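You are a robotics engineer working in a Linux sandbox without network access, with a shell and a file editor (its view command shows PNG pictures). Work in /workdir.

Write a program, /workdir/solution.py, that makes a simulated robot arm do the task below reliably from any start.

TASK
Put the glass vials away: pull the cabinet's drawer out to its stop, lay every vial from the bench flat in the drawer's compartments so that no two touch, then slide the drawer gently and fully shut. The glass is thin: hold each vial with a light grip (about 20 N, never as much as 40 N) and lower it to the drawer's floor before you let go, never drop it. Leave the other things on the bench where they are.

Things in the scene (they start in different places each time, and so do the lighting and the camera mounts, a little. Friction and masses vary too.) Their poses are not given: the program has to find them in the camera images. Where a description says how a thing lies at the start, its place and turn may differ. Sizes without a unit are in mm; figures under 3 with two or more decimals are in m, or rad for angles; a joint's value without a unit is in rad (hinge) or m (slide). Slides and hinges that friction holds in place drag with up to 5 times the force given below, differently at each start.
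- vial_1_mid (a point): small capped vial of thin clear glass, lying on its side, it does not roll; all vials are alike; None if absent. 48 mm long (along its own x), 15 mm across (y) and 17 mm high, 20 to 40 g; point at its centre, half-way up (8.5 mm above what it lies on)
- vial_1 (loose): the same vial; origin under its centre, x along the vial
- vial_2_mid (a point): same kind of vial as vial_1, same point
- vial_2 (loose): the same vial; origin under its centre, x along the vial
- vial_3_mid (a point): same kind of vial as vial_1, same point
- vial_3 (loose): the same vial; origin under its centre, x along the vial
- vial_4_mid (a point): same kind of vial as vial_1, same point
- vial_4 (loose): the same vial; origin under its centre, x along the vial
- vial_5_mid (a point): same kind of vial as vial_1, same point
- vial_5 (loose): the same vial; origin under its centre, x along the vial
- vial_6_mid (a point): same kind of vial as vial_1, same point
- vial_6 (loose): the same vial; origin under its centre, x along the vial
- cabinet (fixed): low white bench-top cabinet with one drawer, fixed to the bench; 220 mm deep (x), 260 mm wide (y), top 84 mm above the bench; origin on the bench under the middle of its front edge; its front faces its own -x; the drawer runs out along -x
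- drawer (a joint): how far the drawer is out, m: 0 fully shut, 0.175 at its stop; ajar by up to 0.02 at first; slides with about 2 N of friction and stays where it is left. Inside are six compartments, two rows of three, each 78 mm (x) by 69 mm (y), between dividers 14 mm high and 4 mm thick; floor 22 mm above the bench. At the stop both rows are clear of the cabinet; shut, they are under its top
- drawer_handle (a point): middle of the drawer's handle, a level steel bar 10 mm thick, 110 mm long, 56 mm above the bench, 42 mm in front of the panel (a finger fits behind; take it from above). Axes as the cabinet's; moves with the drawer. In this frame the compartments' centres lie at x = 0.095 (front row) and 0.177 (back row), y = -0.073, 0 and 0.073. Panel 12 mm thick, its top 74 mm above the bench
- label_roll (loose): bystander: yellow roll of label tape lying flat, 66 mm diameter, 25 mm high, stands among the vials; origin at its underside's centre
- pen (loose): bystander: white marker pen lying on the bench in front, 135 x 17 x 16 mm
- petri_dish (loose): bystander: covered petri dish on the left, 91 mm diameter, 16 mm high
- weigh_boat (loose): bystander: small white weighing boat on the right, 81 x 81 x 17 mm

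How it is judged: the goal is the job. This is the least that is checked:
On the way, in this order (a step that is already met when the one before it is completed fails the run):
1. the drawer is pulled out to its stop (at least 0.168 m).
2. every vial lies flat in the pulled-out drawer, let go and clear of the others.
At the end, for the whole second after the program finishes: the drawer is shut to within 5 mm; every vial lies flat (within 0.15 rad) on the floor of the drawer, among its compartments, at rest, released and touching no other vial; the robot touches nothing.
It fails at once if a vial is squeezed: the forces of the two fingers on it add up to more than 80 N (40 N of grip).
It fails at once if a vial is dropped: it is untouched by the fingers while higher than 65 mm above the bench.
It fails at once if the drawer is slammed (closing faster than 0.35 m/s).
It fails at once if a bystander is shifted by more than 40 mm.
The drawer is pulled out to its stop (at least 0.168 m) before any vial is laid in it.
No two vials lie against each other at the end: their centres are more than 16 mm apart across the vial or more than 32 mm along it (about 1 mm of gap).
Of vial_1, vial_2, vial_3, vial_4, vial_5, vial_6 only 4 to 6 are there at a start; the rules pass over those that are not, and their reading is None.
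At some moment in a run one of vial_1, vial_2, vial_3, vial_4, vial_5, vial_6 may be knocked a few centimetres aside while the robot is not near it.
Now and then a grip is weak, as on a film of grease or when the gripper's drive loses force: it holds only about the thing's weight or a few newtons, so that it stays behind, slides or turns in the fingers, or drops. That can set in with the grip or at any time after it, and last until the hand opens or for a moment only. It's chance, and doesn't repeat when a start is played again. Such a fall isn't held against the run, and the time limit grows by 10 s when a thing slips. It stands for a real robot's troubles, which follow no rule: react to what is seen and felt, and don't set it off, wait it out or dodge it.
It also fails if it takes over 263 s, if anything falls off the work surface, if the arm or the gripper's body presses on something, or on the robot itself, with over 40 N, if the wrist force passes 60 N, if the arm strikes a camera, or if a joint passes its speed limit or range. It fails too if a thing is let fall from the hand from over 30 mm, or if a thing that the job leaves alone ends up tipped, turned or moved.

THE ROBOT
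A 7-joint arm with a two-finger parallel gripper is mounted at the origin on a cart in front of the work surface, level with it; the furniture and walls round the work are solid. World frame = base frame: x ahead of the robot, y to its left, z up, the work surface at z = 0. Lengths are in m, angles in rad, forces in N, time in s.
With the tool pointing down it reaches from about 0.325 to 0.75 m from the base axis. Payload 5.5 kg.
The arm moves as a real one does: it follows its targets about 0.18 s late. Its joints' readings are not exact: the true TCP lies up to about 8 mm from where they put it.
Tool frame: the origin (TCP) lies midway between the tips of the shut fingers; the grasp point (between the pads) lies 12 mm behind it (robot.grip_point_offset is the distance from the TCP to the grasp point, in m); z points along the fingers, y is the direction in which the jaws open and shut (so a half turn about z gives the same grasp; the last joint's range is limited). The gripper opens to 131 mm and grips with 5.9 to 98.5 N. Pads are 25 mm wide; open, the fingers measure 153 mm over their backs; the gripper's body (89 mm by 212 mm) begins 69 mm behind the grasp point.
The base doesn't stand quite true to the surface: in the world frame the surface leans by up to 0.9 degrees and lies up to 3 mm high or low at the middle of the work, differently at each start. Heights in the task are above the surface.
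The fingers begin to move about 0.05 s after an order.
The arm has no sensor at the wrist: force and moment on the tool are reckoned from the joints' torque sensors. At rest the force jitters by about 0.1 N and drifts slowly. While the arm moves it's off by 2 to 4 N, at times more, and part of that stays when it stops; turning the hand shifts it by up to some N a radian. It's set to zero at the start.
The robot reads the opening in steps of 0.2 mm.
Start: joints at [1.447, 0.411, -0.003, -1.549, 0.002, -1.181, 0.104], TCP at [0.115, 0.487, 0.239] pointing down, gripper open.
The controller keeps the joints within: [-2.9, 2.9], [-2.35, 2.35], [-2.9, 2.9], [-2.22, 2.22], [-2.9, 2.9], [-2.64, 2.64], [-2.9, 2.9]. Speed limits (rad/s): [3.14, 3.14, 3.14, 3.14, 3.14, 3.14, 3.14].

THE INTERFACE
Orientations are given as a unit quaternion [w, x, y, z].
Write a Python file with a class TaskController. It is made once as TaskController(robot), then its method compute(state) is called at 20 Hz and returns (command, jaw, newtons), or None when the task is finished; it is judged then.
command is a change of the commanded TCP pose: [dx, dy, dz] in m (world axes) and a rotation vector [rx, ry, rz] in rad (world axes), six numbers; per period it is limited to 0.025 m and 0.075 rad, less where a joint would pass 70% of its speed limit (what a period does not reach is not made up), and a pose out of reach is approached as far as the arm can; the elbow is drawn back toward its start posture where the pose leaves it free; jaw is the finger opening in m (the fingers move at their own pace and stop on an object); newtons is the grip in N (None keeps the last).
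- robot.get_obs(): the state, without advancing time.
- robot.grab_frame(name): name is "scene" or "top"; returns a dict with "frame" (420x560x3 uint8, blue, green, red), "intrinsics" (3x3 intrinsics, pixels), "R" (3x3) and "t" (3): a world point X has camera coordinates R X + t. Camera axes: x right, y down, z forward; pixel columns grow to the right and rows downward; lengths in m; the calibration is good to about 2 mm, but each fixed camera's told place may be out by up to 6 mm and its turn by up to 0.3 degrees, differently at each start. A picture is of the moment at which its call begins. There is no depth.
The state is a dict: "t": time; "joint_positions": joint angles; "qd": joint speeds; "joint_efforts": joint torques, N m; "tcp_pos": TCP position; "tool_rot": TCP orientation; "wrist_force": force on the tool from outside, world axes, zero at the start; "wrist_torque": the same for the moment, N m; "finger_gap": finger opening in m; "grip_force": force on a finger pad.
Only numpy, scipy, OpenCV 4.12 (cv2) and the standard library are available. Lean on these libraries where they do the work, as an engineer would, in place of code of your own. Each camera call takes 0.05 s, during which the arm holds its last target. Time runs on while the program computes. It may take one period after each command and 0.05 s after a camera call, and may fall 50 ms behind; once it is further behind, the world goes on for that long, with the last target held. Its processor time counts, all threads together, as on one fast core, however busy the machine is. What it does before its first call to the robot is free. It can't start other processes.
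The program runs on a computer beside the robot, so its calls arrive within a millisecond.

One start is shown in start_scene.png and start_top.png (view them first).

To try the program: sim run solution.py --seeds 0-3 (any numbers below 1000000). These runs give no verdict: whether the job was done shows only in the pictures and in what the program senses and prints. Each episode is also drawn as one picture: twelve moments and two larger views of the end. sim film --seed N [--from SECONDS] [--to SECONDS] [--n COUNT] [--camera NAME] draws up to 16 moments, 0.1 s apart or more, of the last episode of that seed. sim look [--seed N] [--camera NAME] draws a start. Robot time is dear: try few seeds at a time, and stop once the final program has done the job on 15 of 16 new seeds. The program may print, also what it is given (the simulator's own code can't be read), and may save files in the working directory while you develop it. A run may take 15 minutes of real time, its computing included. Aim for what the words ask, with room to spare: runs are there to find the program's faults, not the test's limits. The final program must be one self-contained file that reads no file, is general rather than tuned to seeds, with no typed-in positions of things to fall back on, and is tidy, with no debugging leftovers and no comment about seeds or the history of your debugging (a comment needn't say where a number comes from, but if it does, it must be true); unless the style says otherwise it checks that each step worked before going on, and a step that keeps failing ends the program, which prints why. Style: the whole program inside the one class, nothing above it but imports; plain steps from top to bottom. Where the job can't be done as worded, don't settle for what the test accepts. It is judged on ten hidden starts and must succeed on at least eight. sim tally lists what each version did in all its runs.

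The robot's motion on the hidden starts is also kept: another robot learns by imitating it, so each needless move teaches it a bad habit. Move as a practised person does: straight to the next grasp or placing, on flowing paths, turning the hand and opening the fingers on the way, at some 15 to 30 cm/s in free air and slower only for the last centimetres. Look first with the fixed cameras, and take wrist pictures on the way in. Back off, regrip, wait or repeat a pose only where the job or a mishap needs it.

View /workdir/start_scene.png

View /workdir/start_top.png

```bash
cd /workdir; ls -la; sim --help; which sim; python3 -c "import numpy,scipy,cv2;print(numpy.__version__,scipy.__version__,cv2.__version__)"; nproc
```

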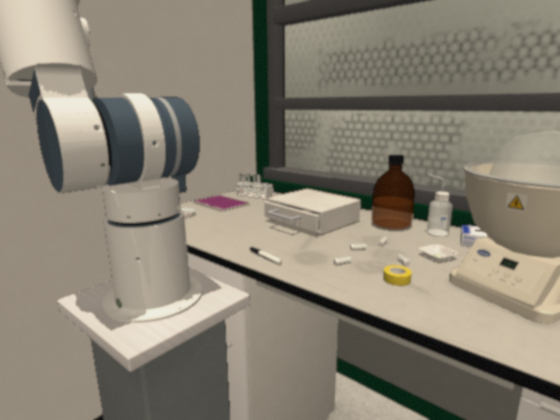

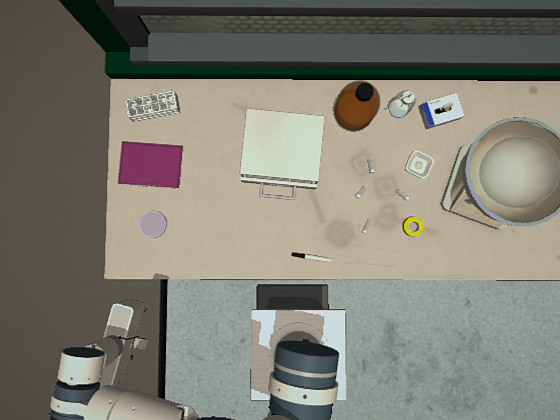

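```text
total 616
drwxr-xr-x  3 agent agent   4096 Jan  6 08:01 .
drwxr-xr-x 23 root  root    4096 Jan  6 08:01 ..
drwxr-xr-x  2 agent agent   4096 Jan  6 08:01 pics
-rw-r--r--  1 agent agent 296359 Jan  1  1970 start_scene.png
-rw-r--r--  1 agent agent 315422 Jan  1  1970 start_top.png
usage: sim [-h] {run,look,film,tally} ...

positional arguments:
  {run,look,film,tally}

options:
  -h, --help            show this help message and exit
/bin/sim
2.3.5 1.16.1 4.12.0
4
```

```bash
cd /workdir; for c in run look film tally; do sim $c --help; done; ls pics
cat > probe.py <<'E'
import numpy as np, cv2, pickle
class TaskController:
    def __init__(s, robot):
        s.r=robot
        o=robot.get_obs(); print(o); print([a for a in dir(robot) if not a.startswith('_')], robot.grip_point_offset)
        d={}
        for n in ('top','scene'):
            f=robot.grab_frame(n); d[n]=f; print(n,{k:v for k,v in f.items() if k!='frame'}, -np.array(f['R']).T@np.array(f['t']))
        import os,time
        pickle.dump(d,open('/workdir/d_%d.pkl'%(time.time()*1000),'wb'))
    def compute(s,st): return None
E
sim run probe.py --seeds 0-1; ls
```

```text
usage: sim run [-h] [--seeds SEEDS] [--film] program

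positional arguments:
  program

options:
  -h, --help     show this help message and exit
  --seeds SEEDS
  --film
usage: sim look [-h] [--seed SEED] [--camera CAMERA]

options:
  -h, --help       show this help message and exit
  --seed SEED
  --camera CAMERA
usage: sim film [-h] [--seed SEED] [--from START] [--to STOP] [--n N]
                [--camera CAMERA]

options:
  -h, --help       show this help message and exit
  --seed SEED
  --from START
  --to STOP
  --n N
  --camera CAMERA
usage: sim tally [-h] [program]

positional arguments:
  program

options:
  -h, --help  show this help message and exit
seed 0: ran (1.4 s)
  peaks (forces smoothed over 0.04 s; joint_speed as a share of its limit): {'wrist_N': 0.31, 'joint_speed': 0.0}
  printed:
    {'t': 0.0, 'joint_positions': array([ 1.44662981,  0.418208  , -0.00201329, -1.54927541,  0.00275702,
           -1.18107191,  0.10392445]), 'qd': array([-3.58531607e-03, -2.81135074e-03, -3.50912871e-03, -7.79594060e-05,
            1.36081091e-03,  4.57470709e-03,  6.91376538e-04]), 'joint_efforts': array([-1.21462619e-01, -5.78306420e+01, -5.19678805e+00,  2.96870636e+01,
           -1.88231442e+00, -9.34192908e-02,  1.24241178e-02]), 'tcp_pos': array([0.11360391, 0.48605883, 0.23488596]), 'tool_rot': array([ 0.00181592,  0.78387674,  0.62090611, -0.00309277]), 'wrist_force': array([0., 0., 0.]), 'wrist_torque': array([-0.00412966, -0.00267122, -0.00621167]), 'grip_force': 0.0, 'finger_gap': 0.131211}
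    ['IKError', 'get_obs', 'grab_frame', 'grip_point_offset'] 0.0115
    top {'intrinsics': array([[498.35844158,   0.        , 282.80915102],
           [  0.        , 498.35844158, 204.66479508],
           [  0.        ,   0.        ,   1.        ]]), 'R': array([[ 0.00267884, -0.99997204, -0.00698116],
           [-0.99718482, -0.00214811, -0.07495213],
           [ 0.07493504,  0.00716229, -0.9971627 ]]), 't': array([0.06567387, 0.51498558, 1.65862674])} [0.38907062 0.05489871 1.69297845]
    scene {'intrinsics': array([[378.47351141,   0.        , 278.67420589],
           [  0.        , 378.47351141, 208.09597305],
           [  0.        ,   0.        ,   1.        ]]), 'R': array([[ 0.64066485, -0.76688475, -0.03789894],
           [-0.24664451, -0.15880464, -0.95600605],
           [ 0.72712794,  0.62182704, -0.29088846]]), 't': array([-0.28366174,  0.18926804,  0.86183651])} [-0.39825137 -0.72339246  0.42088921]
seed 1: ran (1.4 s)
  peaks (forces smoothed over 0.04 s; joint_speed as a share of its limit): {'wrist_N': 0.14, 'joint_speed': 0.0}
  printed:
    {'t': 0.0, 'joint_positions': array([ 1.446793  ,  0.4114911 , -0.00205705, -1.54925413,  0.00276987,
           -1.18106563,  0.10389216]), 'qd': array([-0.00215285, -0.00087098,  0.00412568,  0.00360495,  0.00268028,
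            0.0018748 ,  0.0011749 ]), 'joint_efforts': array([-7.69966059e-01, -8.34275437e+01, -5.26098715e+00,  2.99474646e+01,
           -1.92119733e+00, -2.19622965e-02,  1.23627282e-02]), 'tcp_pos': array([0.11364144, 0.48687374, 0.23823184]), 'tool_rot': array([-5.45778813e-04,  7.83832928e-01,  6.20971153e-01, -6.85685641e-04]), 'wrist_force': array([0., 0., 0.]), 'wrist_torque': array([ 0.00612974, -0.01402456,  0.00414931]), 'grip_force': 0.0, 'finger_gap': 0.131211}
    ['IKError', 'get_obs', 'grab_frame', 'grip_point_offset'] 0.0115
    top {'intrinsics': array([[498.35844158,   0.        , 282.80915102],
           [  0.        , 498.35844158, 204.66479508],
           [  0.        ,   0.        ,   1.        ]]), 'R': array([[-0.01924305, -0.99980417,  0.00461811],
           [-0.99889331,  0.01902684, -0.0430132 ],
           [ 0.04291691, -0.00544071, -0.99906383]]), 't': array([0.05980311, 0.48031817, 1.66800964])} [0.40935158 0.05972761 1.68683194]
    scene {'intrinsics': array([[378.47351141,   0.        , 278.67420589],
           [  0.        , 378.47351141, 208.09597305],
           [  0.        ,   0.        ,   1.        ]]), 'R': array([[ 0.6445337 , -0.76449277, -0.01127485],
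           [-0.24144589, -0.18952361, -0.95172721],
           [ 0.72545172,  0.61614253, -0.30673799]]), 't': array([-0.28818239,  0.1934949 ,  0.83985695])} [-0.37681386 -0.70111308  0.43852118]
2 run
d_1799222539151.pkl
d_1799222539248.pkl
pics
probe.py
start_scene.png
start_top.png
```

```bash
cd /workdir; sim look --seed 2; sim look --seed 3 --camera top; ls pics; mkdir -p data; mv d_1799222539151.pkl data/s0.pkl; mv d_1799222539248.pkl data/s1.pkl
cat > v.py <<'E'
import pickle,cv2,numpy as np
rows=[]
for s in (0,1):
    d=pickle.load(open(f'data/s{s}.pkl','rb'))
    a=cv2.resize(d['top']['frame'][80:280,210:460],None,fx=4,fy=4,interpolation=cv2.INTER_CUBIC)
    b=cv2.resize(d['scene']['frame'][140:340,220:470],None,fx=4,fy=4,interpolation=cv2.INTER_CUBIC)
    rows.append(np.hstack([a,b]))
cv2.imwrite('z.png',np.vstack(rows))
E
python3 v.py
```

View /workdir/z.png

```text
picture: /workdir/pics/look_1.png
picture: /workdir/pics/look_2.png
look_1.png
look_2.png
```

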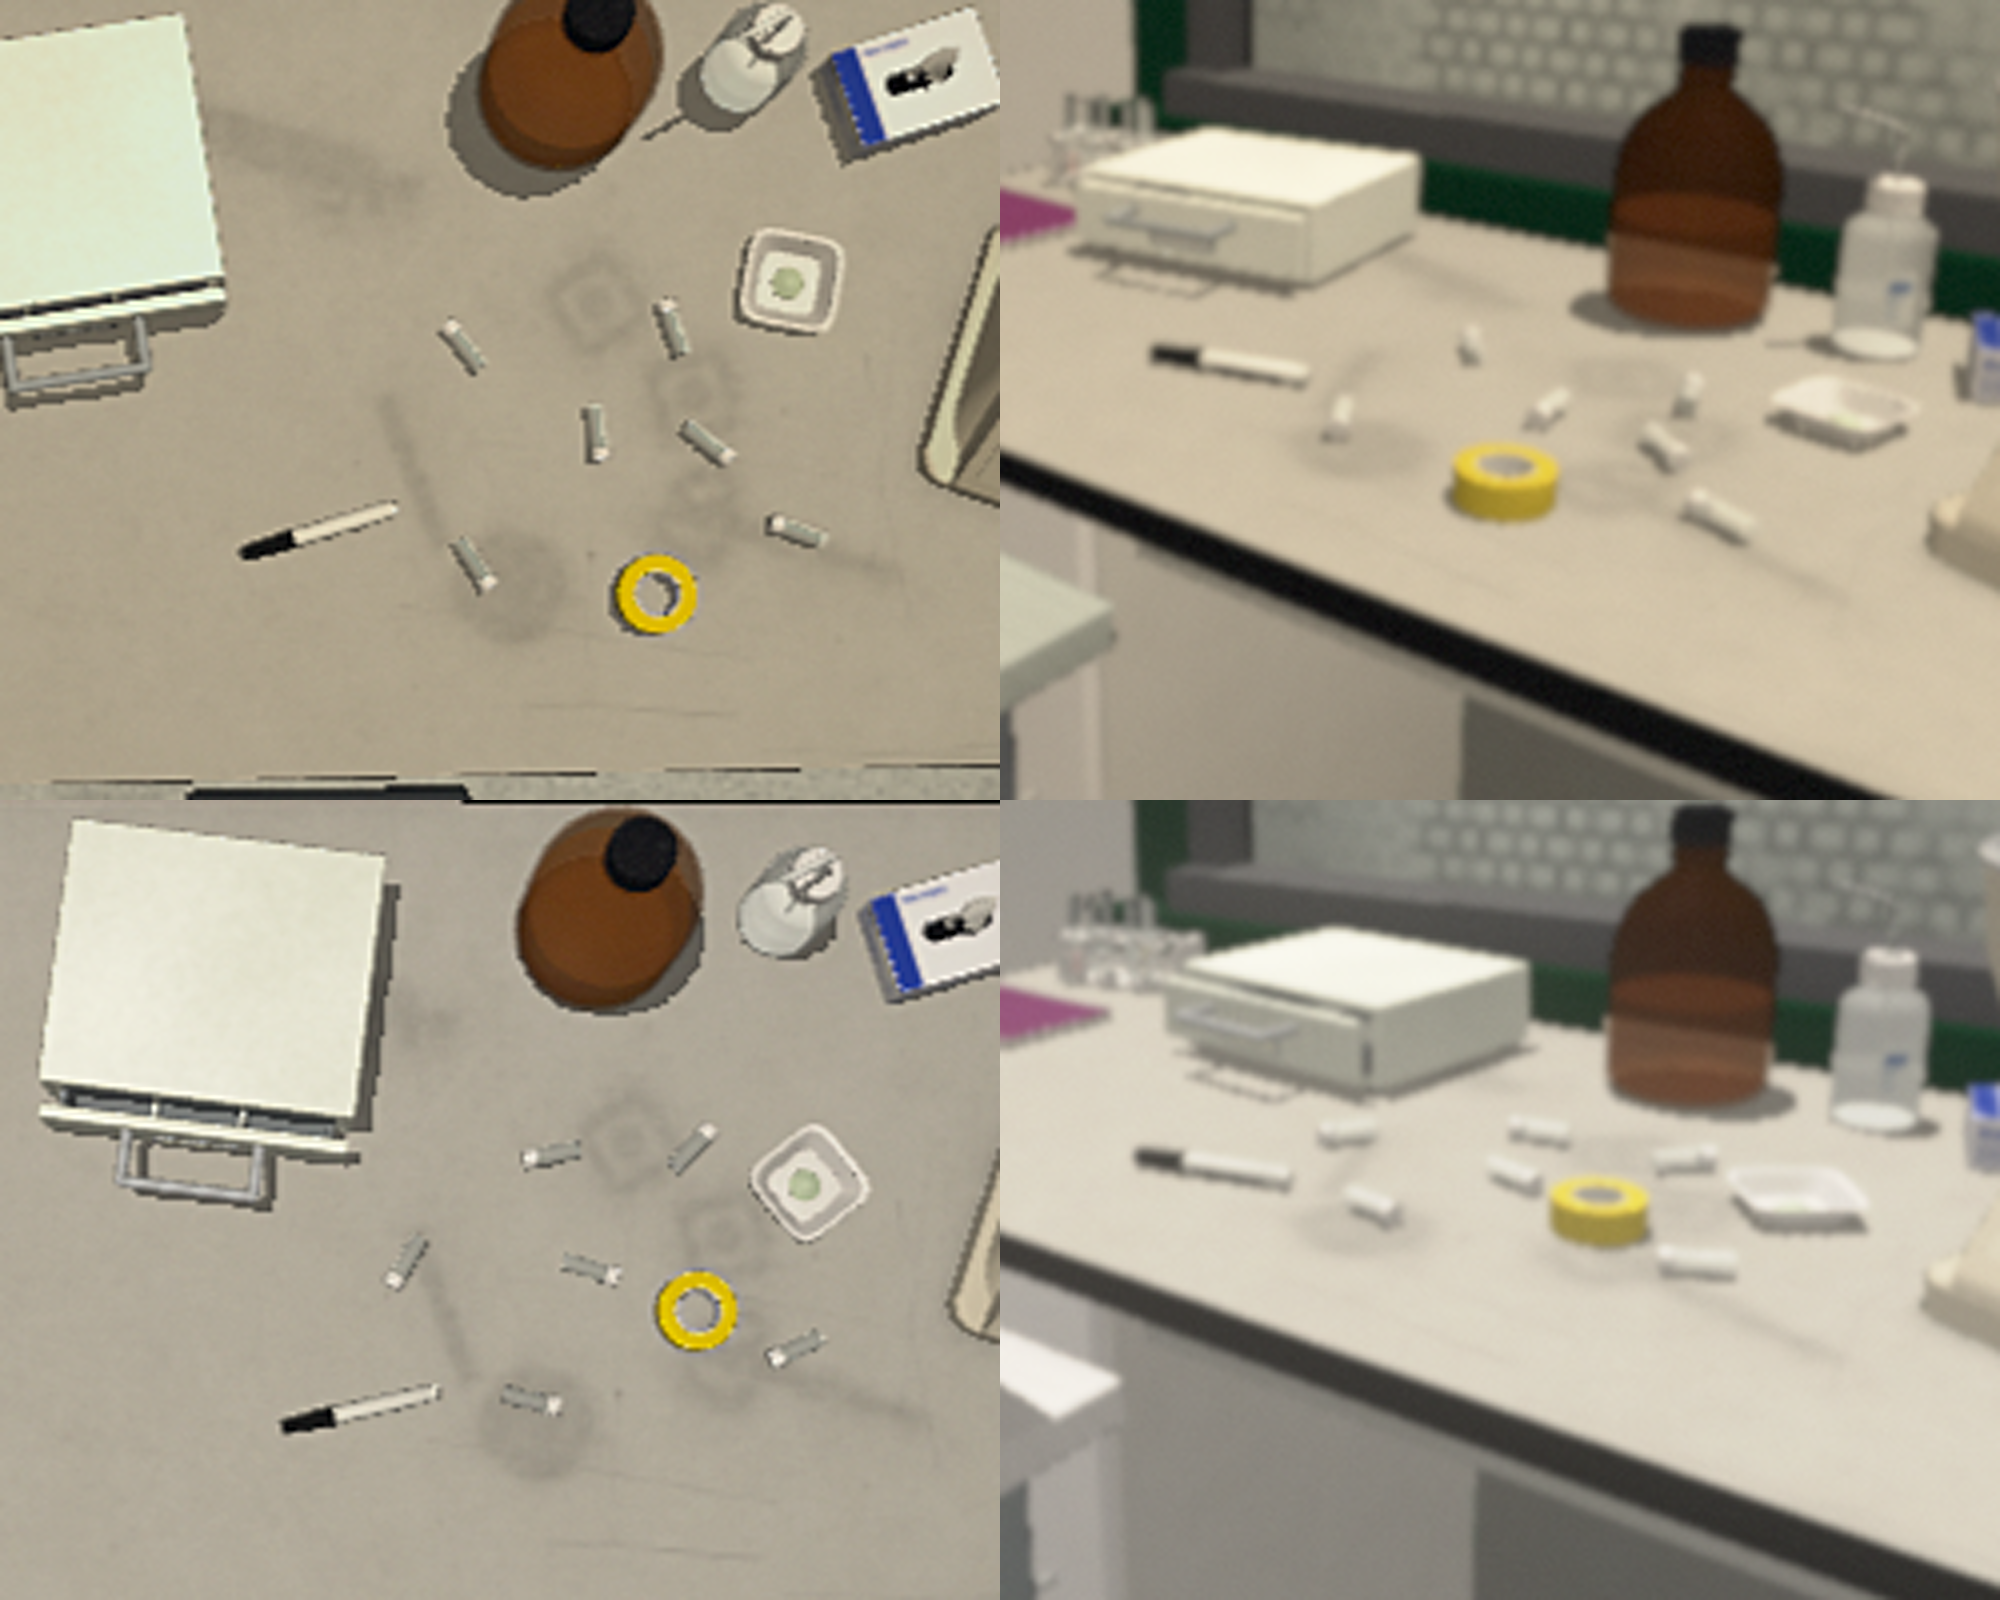

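```bash
cd /workdir; cat > probe.py <<'E'
import numpy as np, cv2, pickle, os
class TaskController:
    def __init__(s, robot):
        d={'obs':robot.get_obs()}
        for n in ('top','scene'):
            d[n]=robot.grab_frame(n)
        d['top2']=robot.grab_frame('top')
        k=len(os.listdir('/workdir/data'))
        import time
        pickle.dump(d,open('/workdir/data/t%d.pkl'%(time.time()*1e6),'wb'))
    def compute(s,st): return None
E
for s in $(seq 2 17); do sim run probe.py --seeds $s | head -1; mv data/t*.pkl data/s$s.pkl; done
cat > v.py <<'E'
import pickle,cv2,numpy as np
ims=[]
for s in range(2,18):
    d=pickle.load(open(f'data/s{s}.pkl','rb'))
    ims.append(cv2.resize(d['top']['frame'][70:300,190:470],None,fx=1.8,fy=1.8,interpolation=cv2.INTER_CUBIC))
    print(s,np.std(d['top']['frame'].astype(float)-d['top2']['frame']), d['obs']['tcp_pos'])
cv2.imwrite('z.png',np.vstack([np.hstack(ims[i*4:i*4+4]) for i in range(4)]))
E
python3 v.py; ls pics
```

View /workdir/z.png

View /workdir/pics/look_1.png

```text
seed 2: ran (1.45 s)
seed 3: ran (1.45 s)
seed 4: ran (1.45 s)
seed 5: ran (1.45 s)
seed 6: ran (1.45 s)
seed 7: ran (1.45 s)
seed 8: ran (1.45 s)
seed 9: ran (1.45 s)
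seed 10: ran (1.45 s)
seed 11: ran (1.45 s)
seed 12: ran (1.45 s)
seed 13: ran (1.45 s)
seed 14: ran (1.45 s)
seed 15: ran (1.45 s)
seed 16: ran (1.45 s)
seed 17: ran (1.45 s)
2 1.382460810530422 [0.11376707 0.48687225 0.23824251]
3 1.3390434819153805 [0.11345777 0.4834547  0.23614499]
4 1.4098665394466263 [0.11306285 0.4826386  0.23273013]
5 1.4200128981307945 [0.11359501 0.48604972 0.23485849]
6 1.38225078077766 [0.11306787 0.48264981 0.23271882]
7 1.4476975264644651 [0.1132107  0.48259951 0.2326716 ]
8 1.4651510961792673 [0.11357616 0.48608421 0.23492899]
9 1.36726670148767 [0.11322806 0.48351413 0.23614373]
10 1.3192365100925663 [0.11351421 0.4860884  0.23488372]
11 1.4076425905735699 [0.11319694 0.48257621 0.23272733]
12 1.3914430058320115 [0.11369798 0.48602981 0.23494247]
13 1.3174969728518142 [0.11352392 0.48609144 0.23490349]
14 1.3544072015864064 [0.1136887  0.48603142 0.23493569]
15 1.3096897291472942 [0.1137931  0.48686123 0.23824779]
16 1.4256957397684495 [0.11311595 0.48260435 0.23272609]
17 1.3254240231027536 [0.11336864 0.48352715 0.23615171]
look_1.png
look_2.png
```

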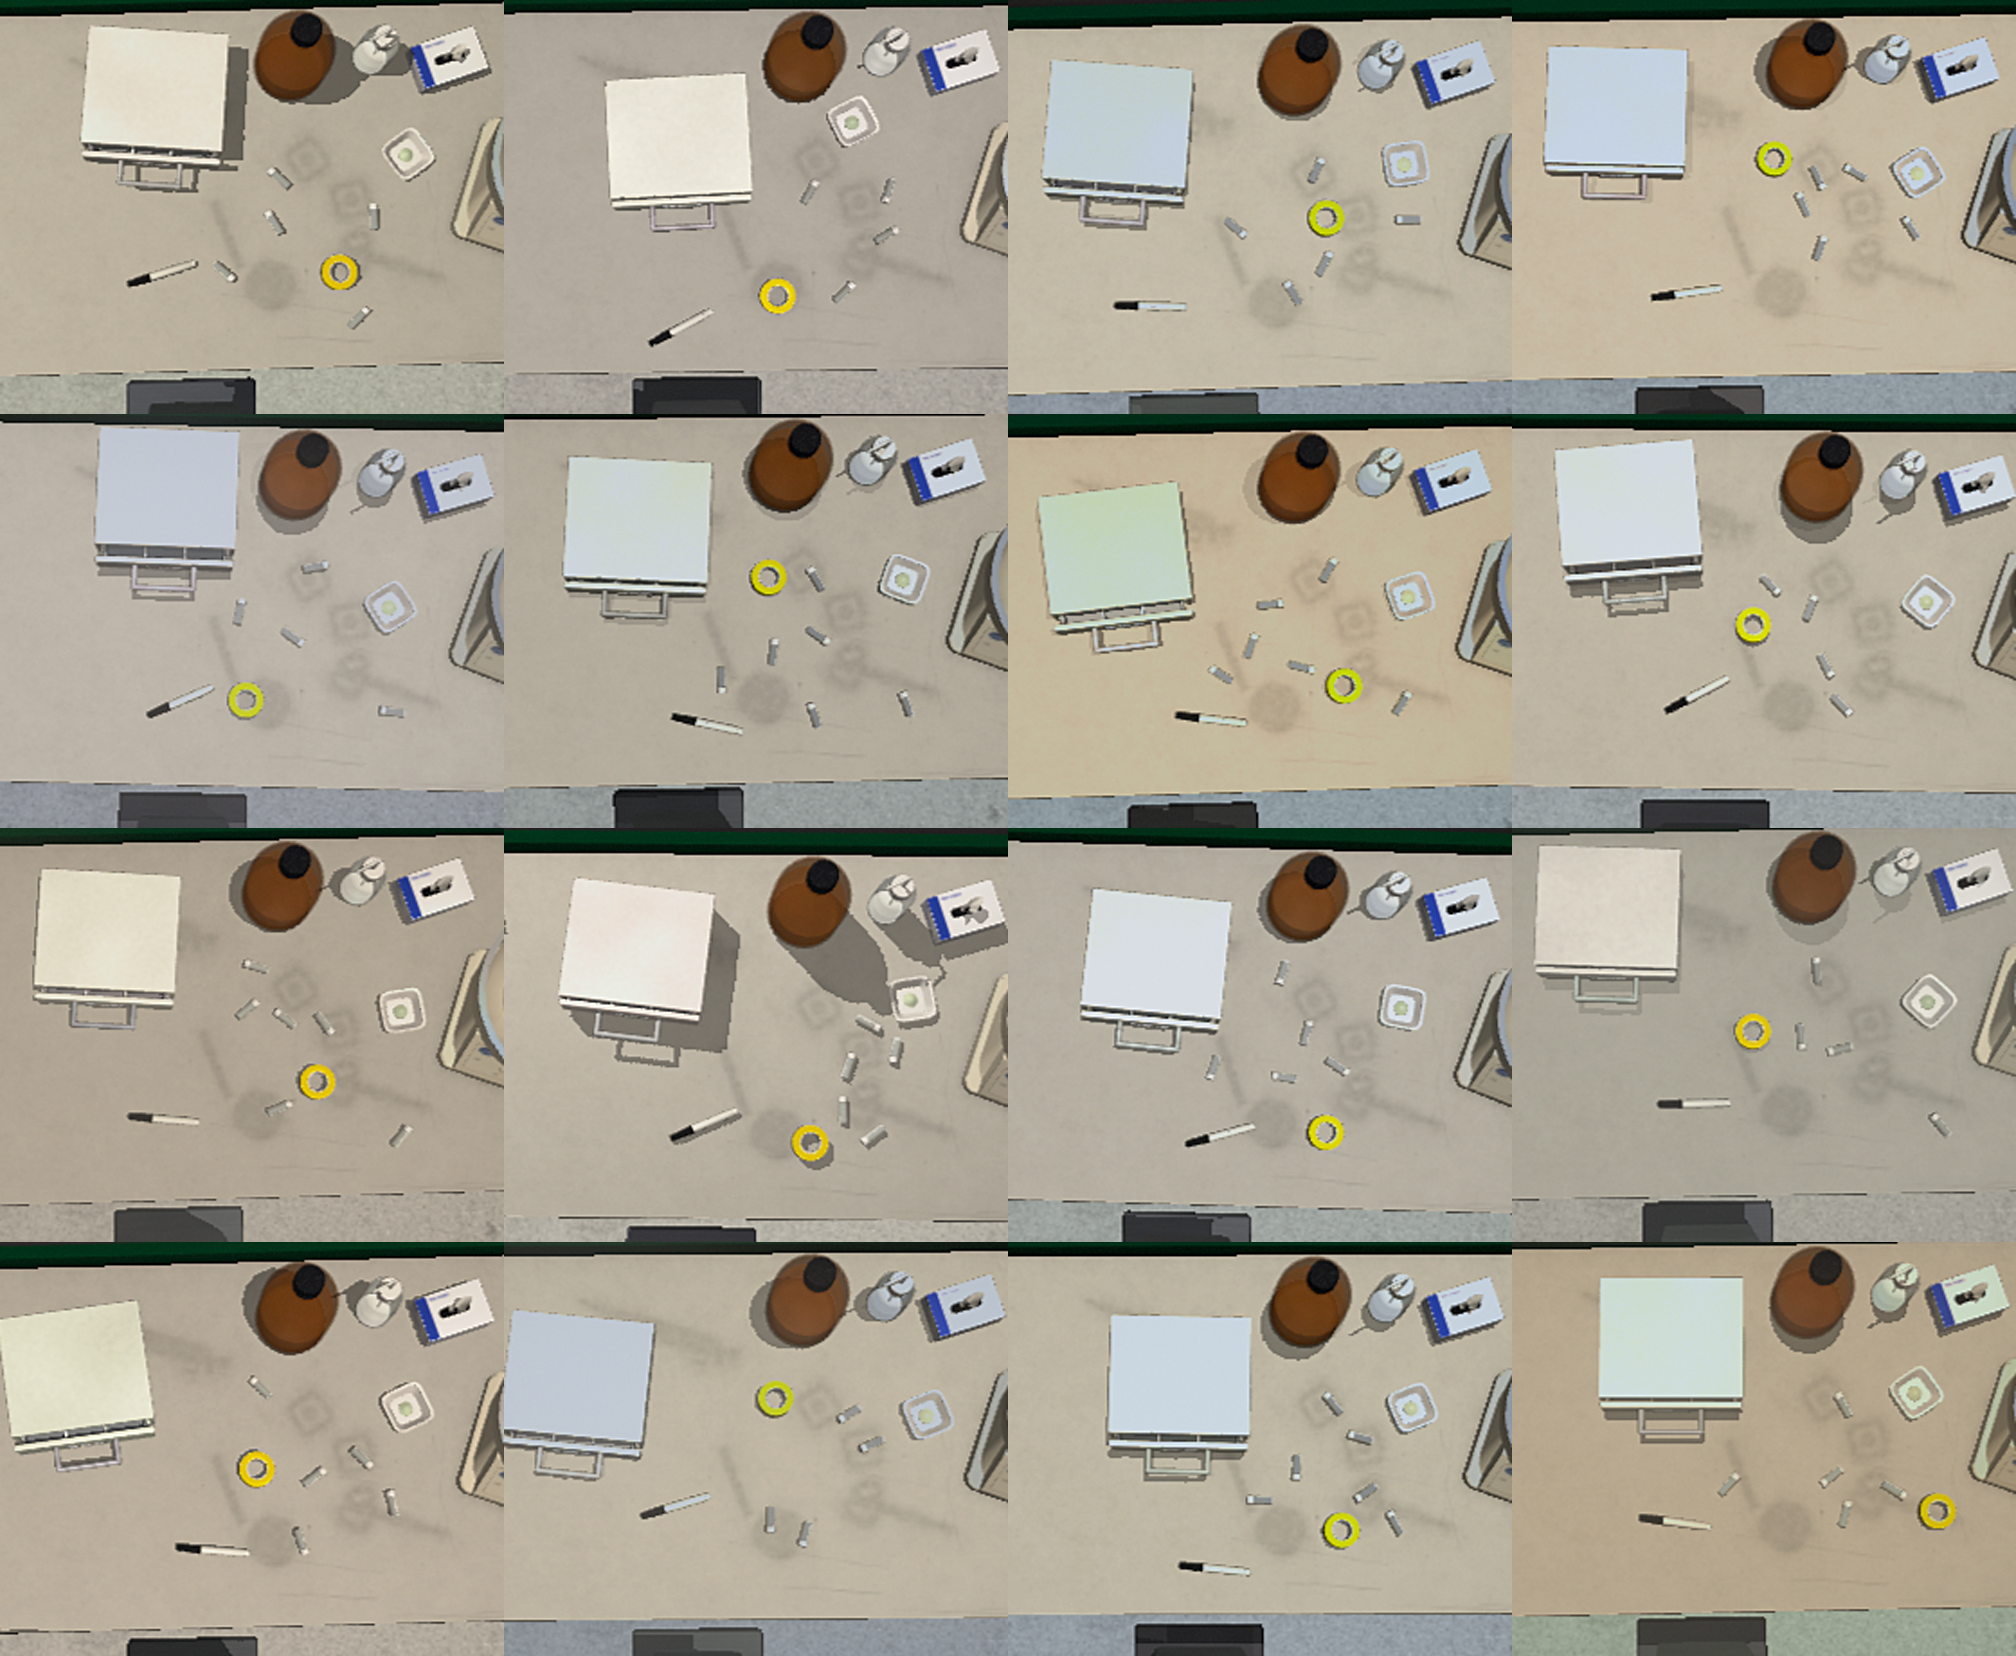

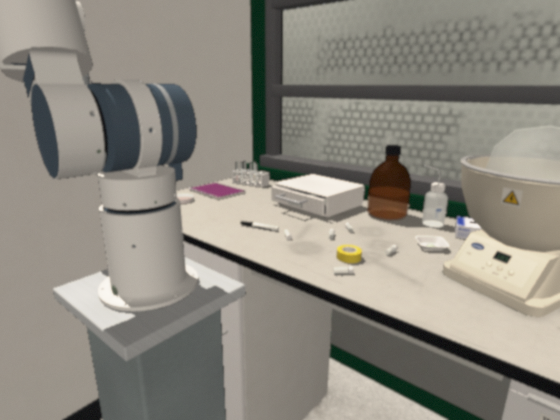

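```bash
cd /workdir; cat > lib.py <<'E'
import pickle,cv2,numpy as np
def load(s): return pickle.load(open(f'data/s{s}.pkl','rb'))
def proj(f,X):
    X=np.asarray(X,float); c=X@f['R'].T+f['t']; p=c@f['intrinsics'].T; return p[...,:2]/p[...,2:]
def rect(f,z,x0,x1,y0,y1,res,interp=cv2.INTER_CUBIC):
    xs=np.arange(x1,x0,-res); ys=np.arange(y1,y0,-res)
    X,Y=np.meshgrid(xs,ys,indexing='ij')
    uv=proj(f,np.dstack([X,Y,X*0+z])).astype(np.float32)
    return cv2.remap(f['frame'],uv[...,0],uv[...,1],interp)
E
cat > v.py <<'E'
from lib import *
ims=[]
for s in (0,6,8,11,13,15):
    d=load(s)
    im=rect(d['top'],0.0,0.25,0.9,-0.45,0.45,0.001)
    for x in np.arange(.3,.9,.1):
        for y in np.arange(-.4,.45,.1): cv2.circle(im,(int((.45-y)*1000),int((.9-x)*1000)),2,(0,0,255),-1)
    ims.append(im[:650,:900])
cv2.imwrite('z.png',np.vstack([np.hstack(ims[i*2:i*2+2]) for i in range(3)]))
E
python3 v.py
```

View /workdir/z.png

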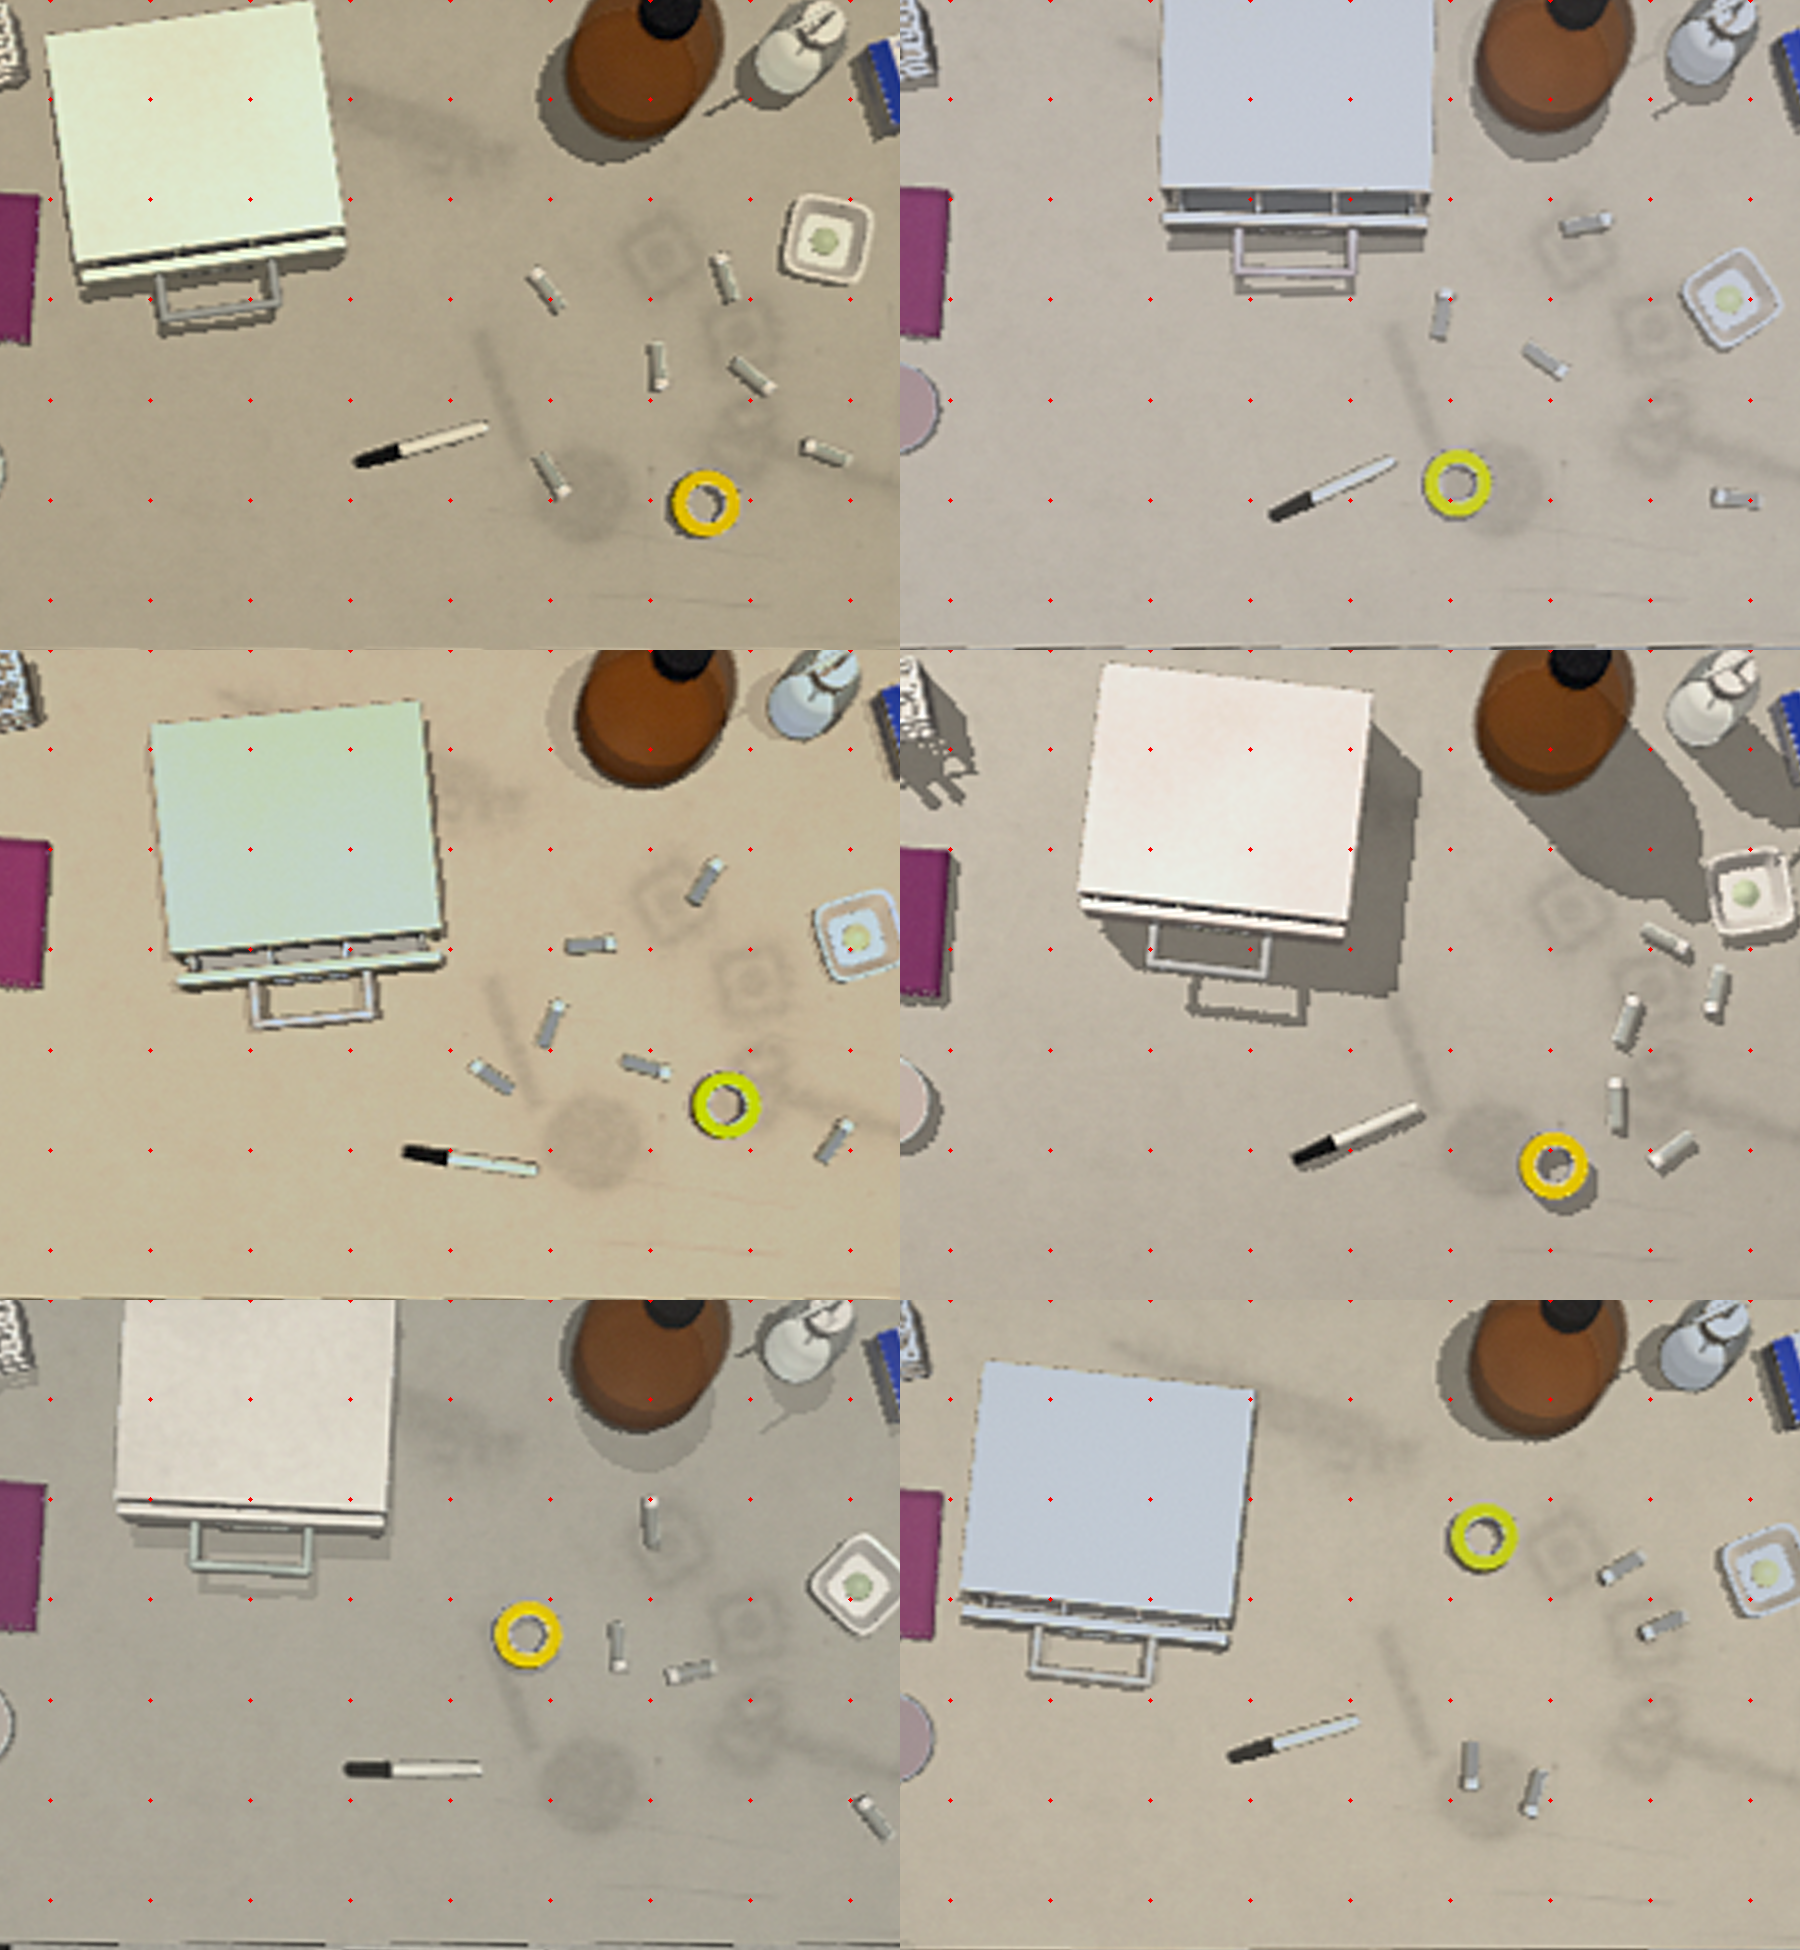

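```bash
cd /workdir; cat > ex.py <<'E'
import numpy as np, cv2, pickle
from scipy.spatial.transform import Rotation as Rot
class TaskController:
    def __init__(s, robot):
        s.r=robot; s.st=robot.get_obs(); s.log=[]; s.fr=[]
        s.p=s.st['tcp_pos'].copy(); q=s.st['tool_rot']; s.R=Rot.from_quat(q,scalar_first=True); s.jaw=.131; s.N=20; s.g=s.run(); s.tag=''
    def compute(s,st):
        s.st=st; s.log.append(dict(st,cmd=s.p.copy(),tag=s.tag,jaw=s.jaw))
        c=next(s.g,None)
        if c is None: pickle.dump((s.log,s.fr),open('/workdir/ex.pkl','wb'))
        return c
    def snap(s,n):
        s.fr.append((n,s.r.get_obs(),s.r.grab_frame('top'),s.r.grab_frame('scene')))
    def step(s,p,R):
        c=np.r_[p-s.p,(R*s.R.inv()).as_rotvec()]; s.p=np.array(p); s.R=R
        return c,s.jaw,s.N
    def move(s,p,yaw,T):
        p0=s.p.copy(); R0=s.R; R1=Rot.from_euler('z',yaw)*Rot.from_euler('x',np.pi); d=(R1*R0.inv()).as_rotvec(); n=int(T*20)
        for i in range(1,n+1):
            u=i/n; u=u*u*(3-2*u)
            yield s.step(p0+(np.array(p)-p0)*u,Rot.from_rotvec(d*u)*R0)
    def wait(s,T):
        for i in range(int(T*20)): yield s.step(s.p,s.R)
    def touch(s,yaw,v,zmin):
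        yield from s.wait(.3)
        f0=s.st['wrist_force'][2]
        while s.st['wrist_force'][2]-f0<10 and s.p[2]>zmin: yield s.step(s.p-[0,0,v/20],s.R)
        yield from s.wait(.6)
    def run(s):
        s.tag='start'; yield from s.wait(.6); s.snap('start')
        a=np.radians(7.5); y=a+np.pi/2; h=np.array([.583,.226,0]); e=np.array([np.cos(a),np.sin(a),0]); Z=np.array([0,0,1.])
        s.tag='go'; s.jaw=.036
        yield from s.move(h+Z*.1,y,2.5); yield from s.wait(.6); s.snap('hover')
        s.tag='down'; yield from s.move(h+Z*.042,y,1.5); yield from s.wait(.4); s.snap('down')
        s.tag='close'; s.jaw=0; yield from s.wait(1); s.snap('closed')
        s.tag='pull'; yield from s.move(h+Z*.042-e*.15,y,1.5)
        s.tag='creep'
        for i in range(50):
            if s.st['wrist_force']@e>18: break
            yield s.step(s.p-e*.001,s.R)
        yield from s.wait(.5); s.snap('out')
        s.tag='open'; s.jaw=.036; yield from s.wait(.6)
        s.tag='up'; yield from s.move(s.p+Z*.07,y,.8); 
        s.tag='side'; yield from s.move([.53,-.157,.06],np.pi/2,2); yield from s.wait(.4); s.snap('vial')
        yield from s.move([.45,-.2,.06],0,2); yield from s.wait(.4); s.snap('vial2')
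        yield from s.move([.45,-.2,.02],0,.7); 
        s.tag='touch'; yield from s.touch(0,.02,-.02); s.snap('touch')
        s.tag='up2'; yield from s.move([.45,-.2,.11],0,.8)
        c=h+e*(.095-.17)
        yield from s.move(c+Z*.11,a,2); yield from s.wait(.4); s.snap('overdrawer')
E
sim run ex.py --seeds 0; python3 -c "
import pickle,numpy as np
np.set_printoptions(precision=1,suppress=True,linewidth=200)
L,F=pickle.load(open('ex.pkl','rb'))
for i,l in enumerate(L):
  if i%3==0 or l['tag'] in('touch','close','creep'): print('%.2f'%l['t'],l['tag'],l['cmd']*1e3,(l['tcp_pos']-l['cmd'])*1e3,l['wrist_force'],'%.1f %.1f'%(l['finger_gap']*1e3,l['grip_force']))
np.set_printoptions(precision=3)
for f in F: print(f[0],f[1]['joint_positions'],f[1]['tool_rot'])
"
```

```text
seed 0: stopped at 8.03 s: the force at the wrist passed 60 N (8.03 s)
  peaks (forces smoothed over 0.04 s; joint_speed as a share of its limit): {'wrist_N': 60.07, 'joint_speed': 0.27}
seed 0 drawn, picture: /workdir/pics/film_19_0.png
1 run
Traceback (most recent call last):
  File "<string>", line 4, in <module>
    L,F=pickle.load(open('ex.pkl','rb'))
                    ~~~~^^^^^^^^^^^^^^^
FileNotFoundError: [Errno 2] No such file or directory: 'ex.pkl'
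```

View /workdir/pics/film_19_0.png

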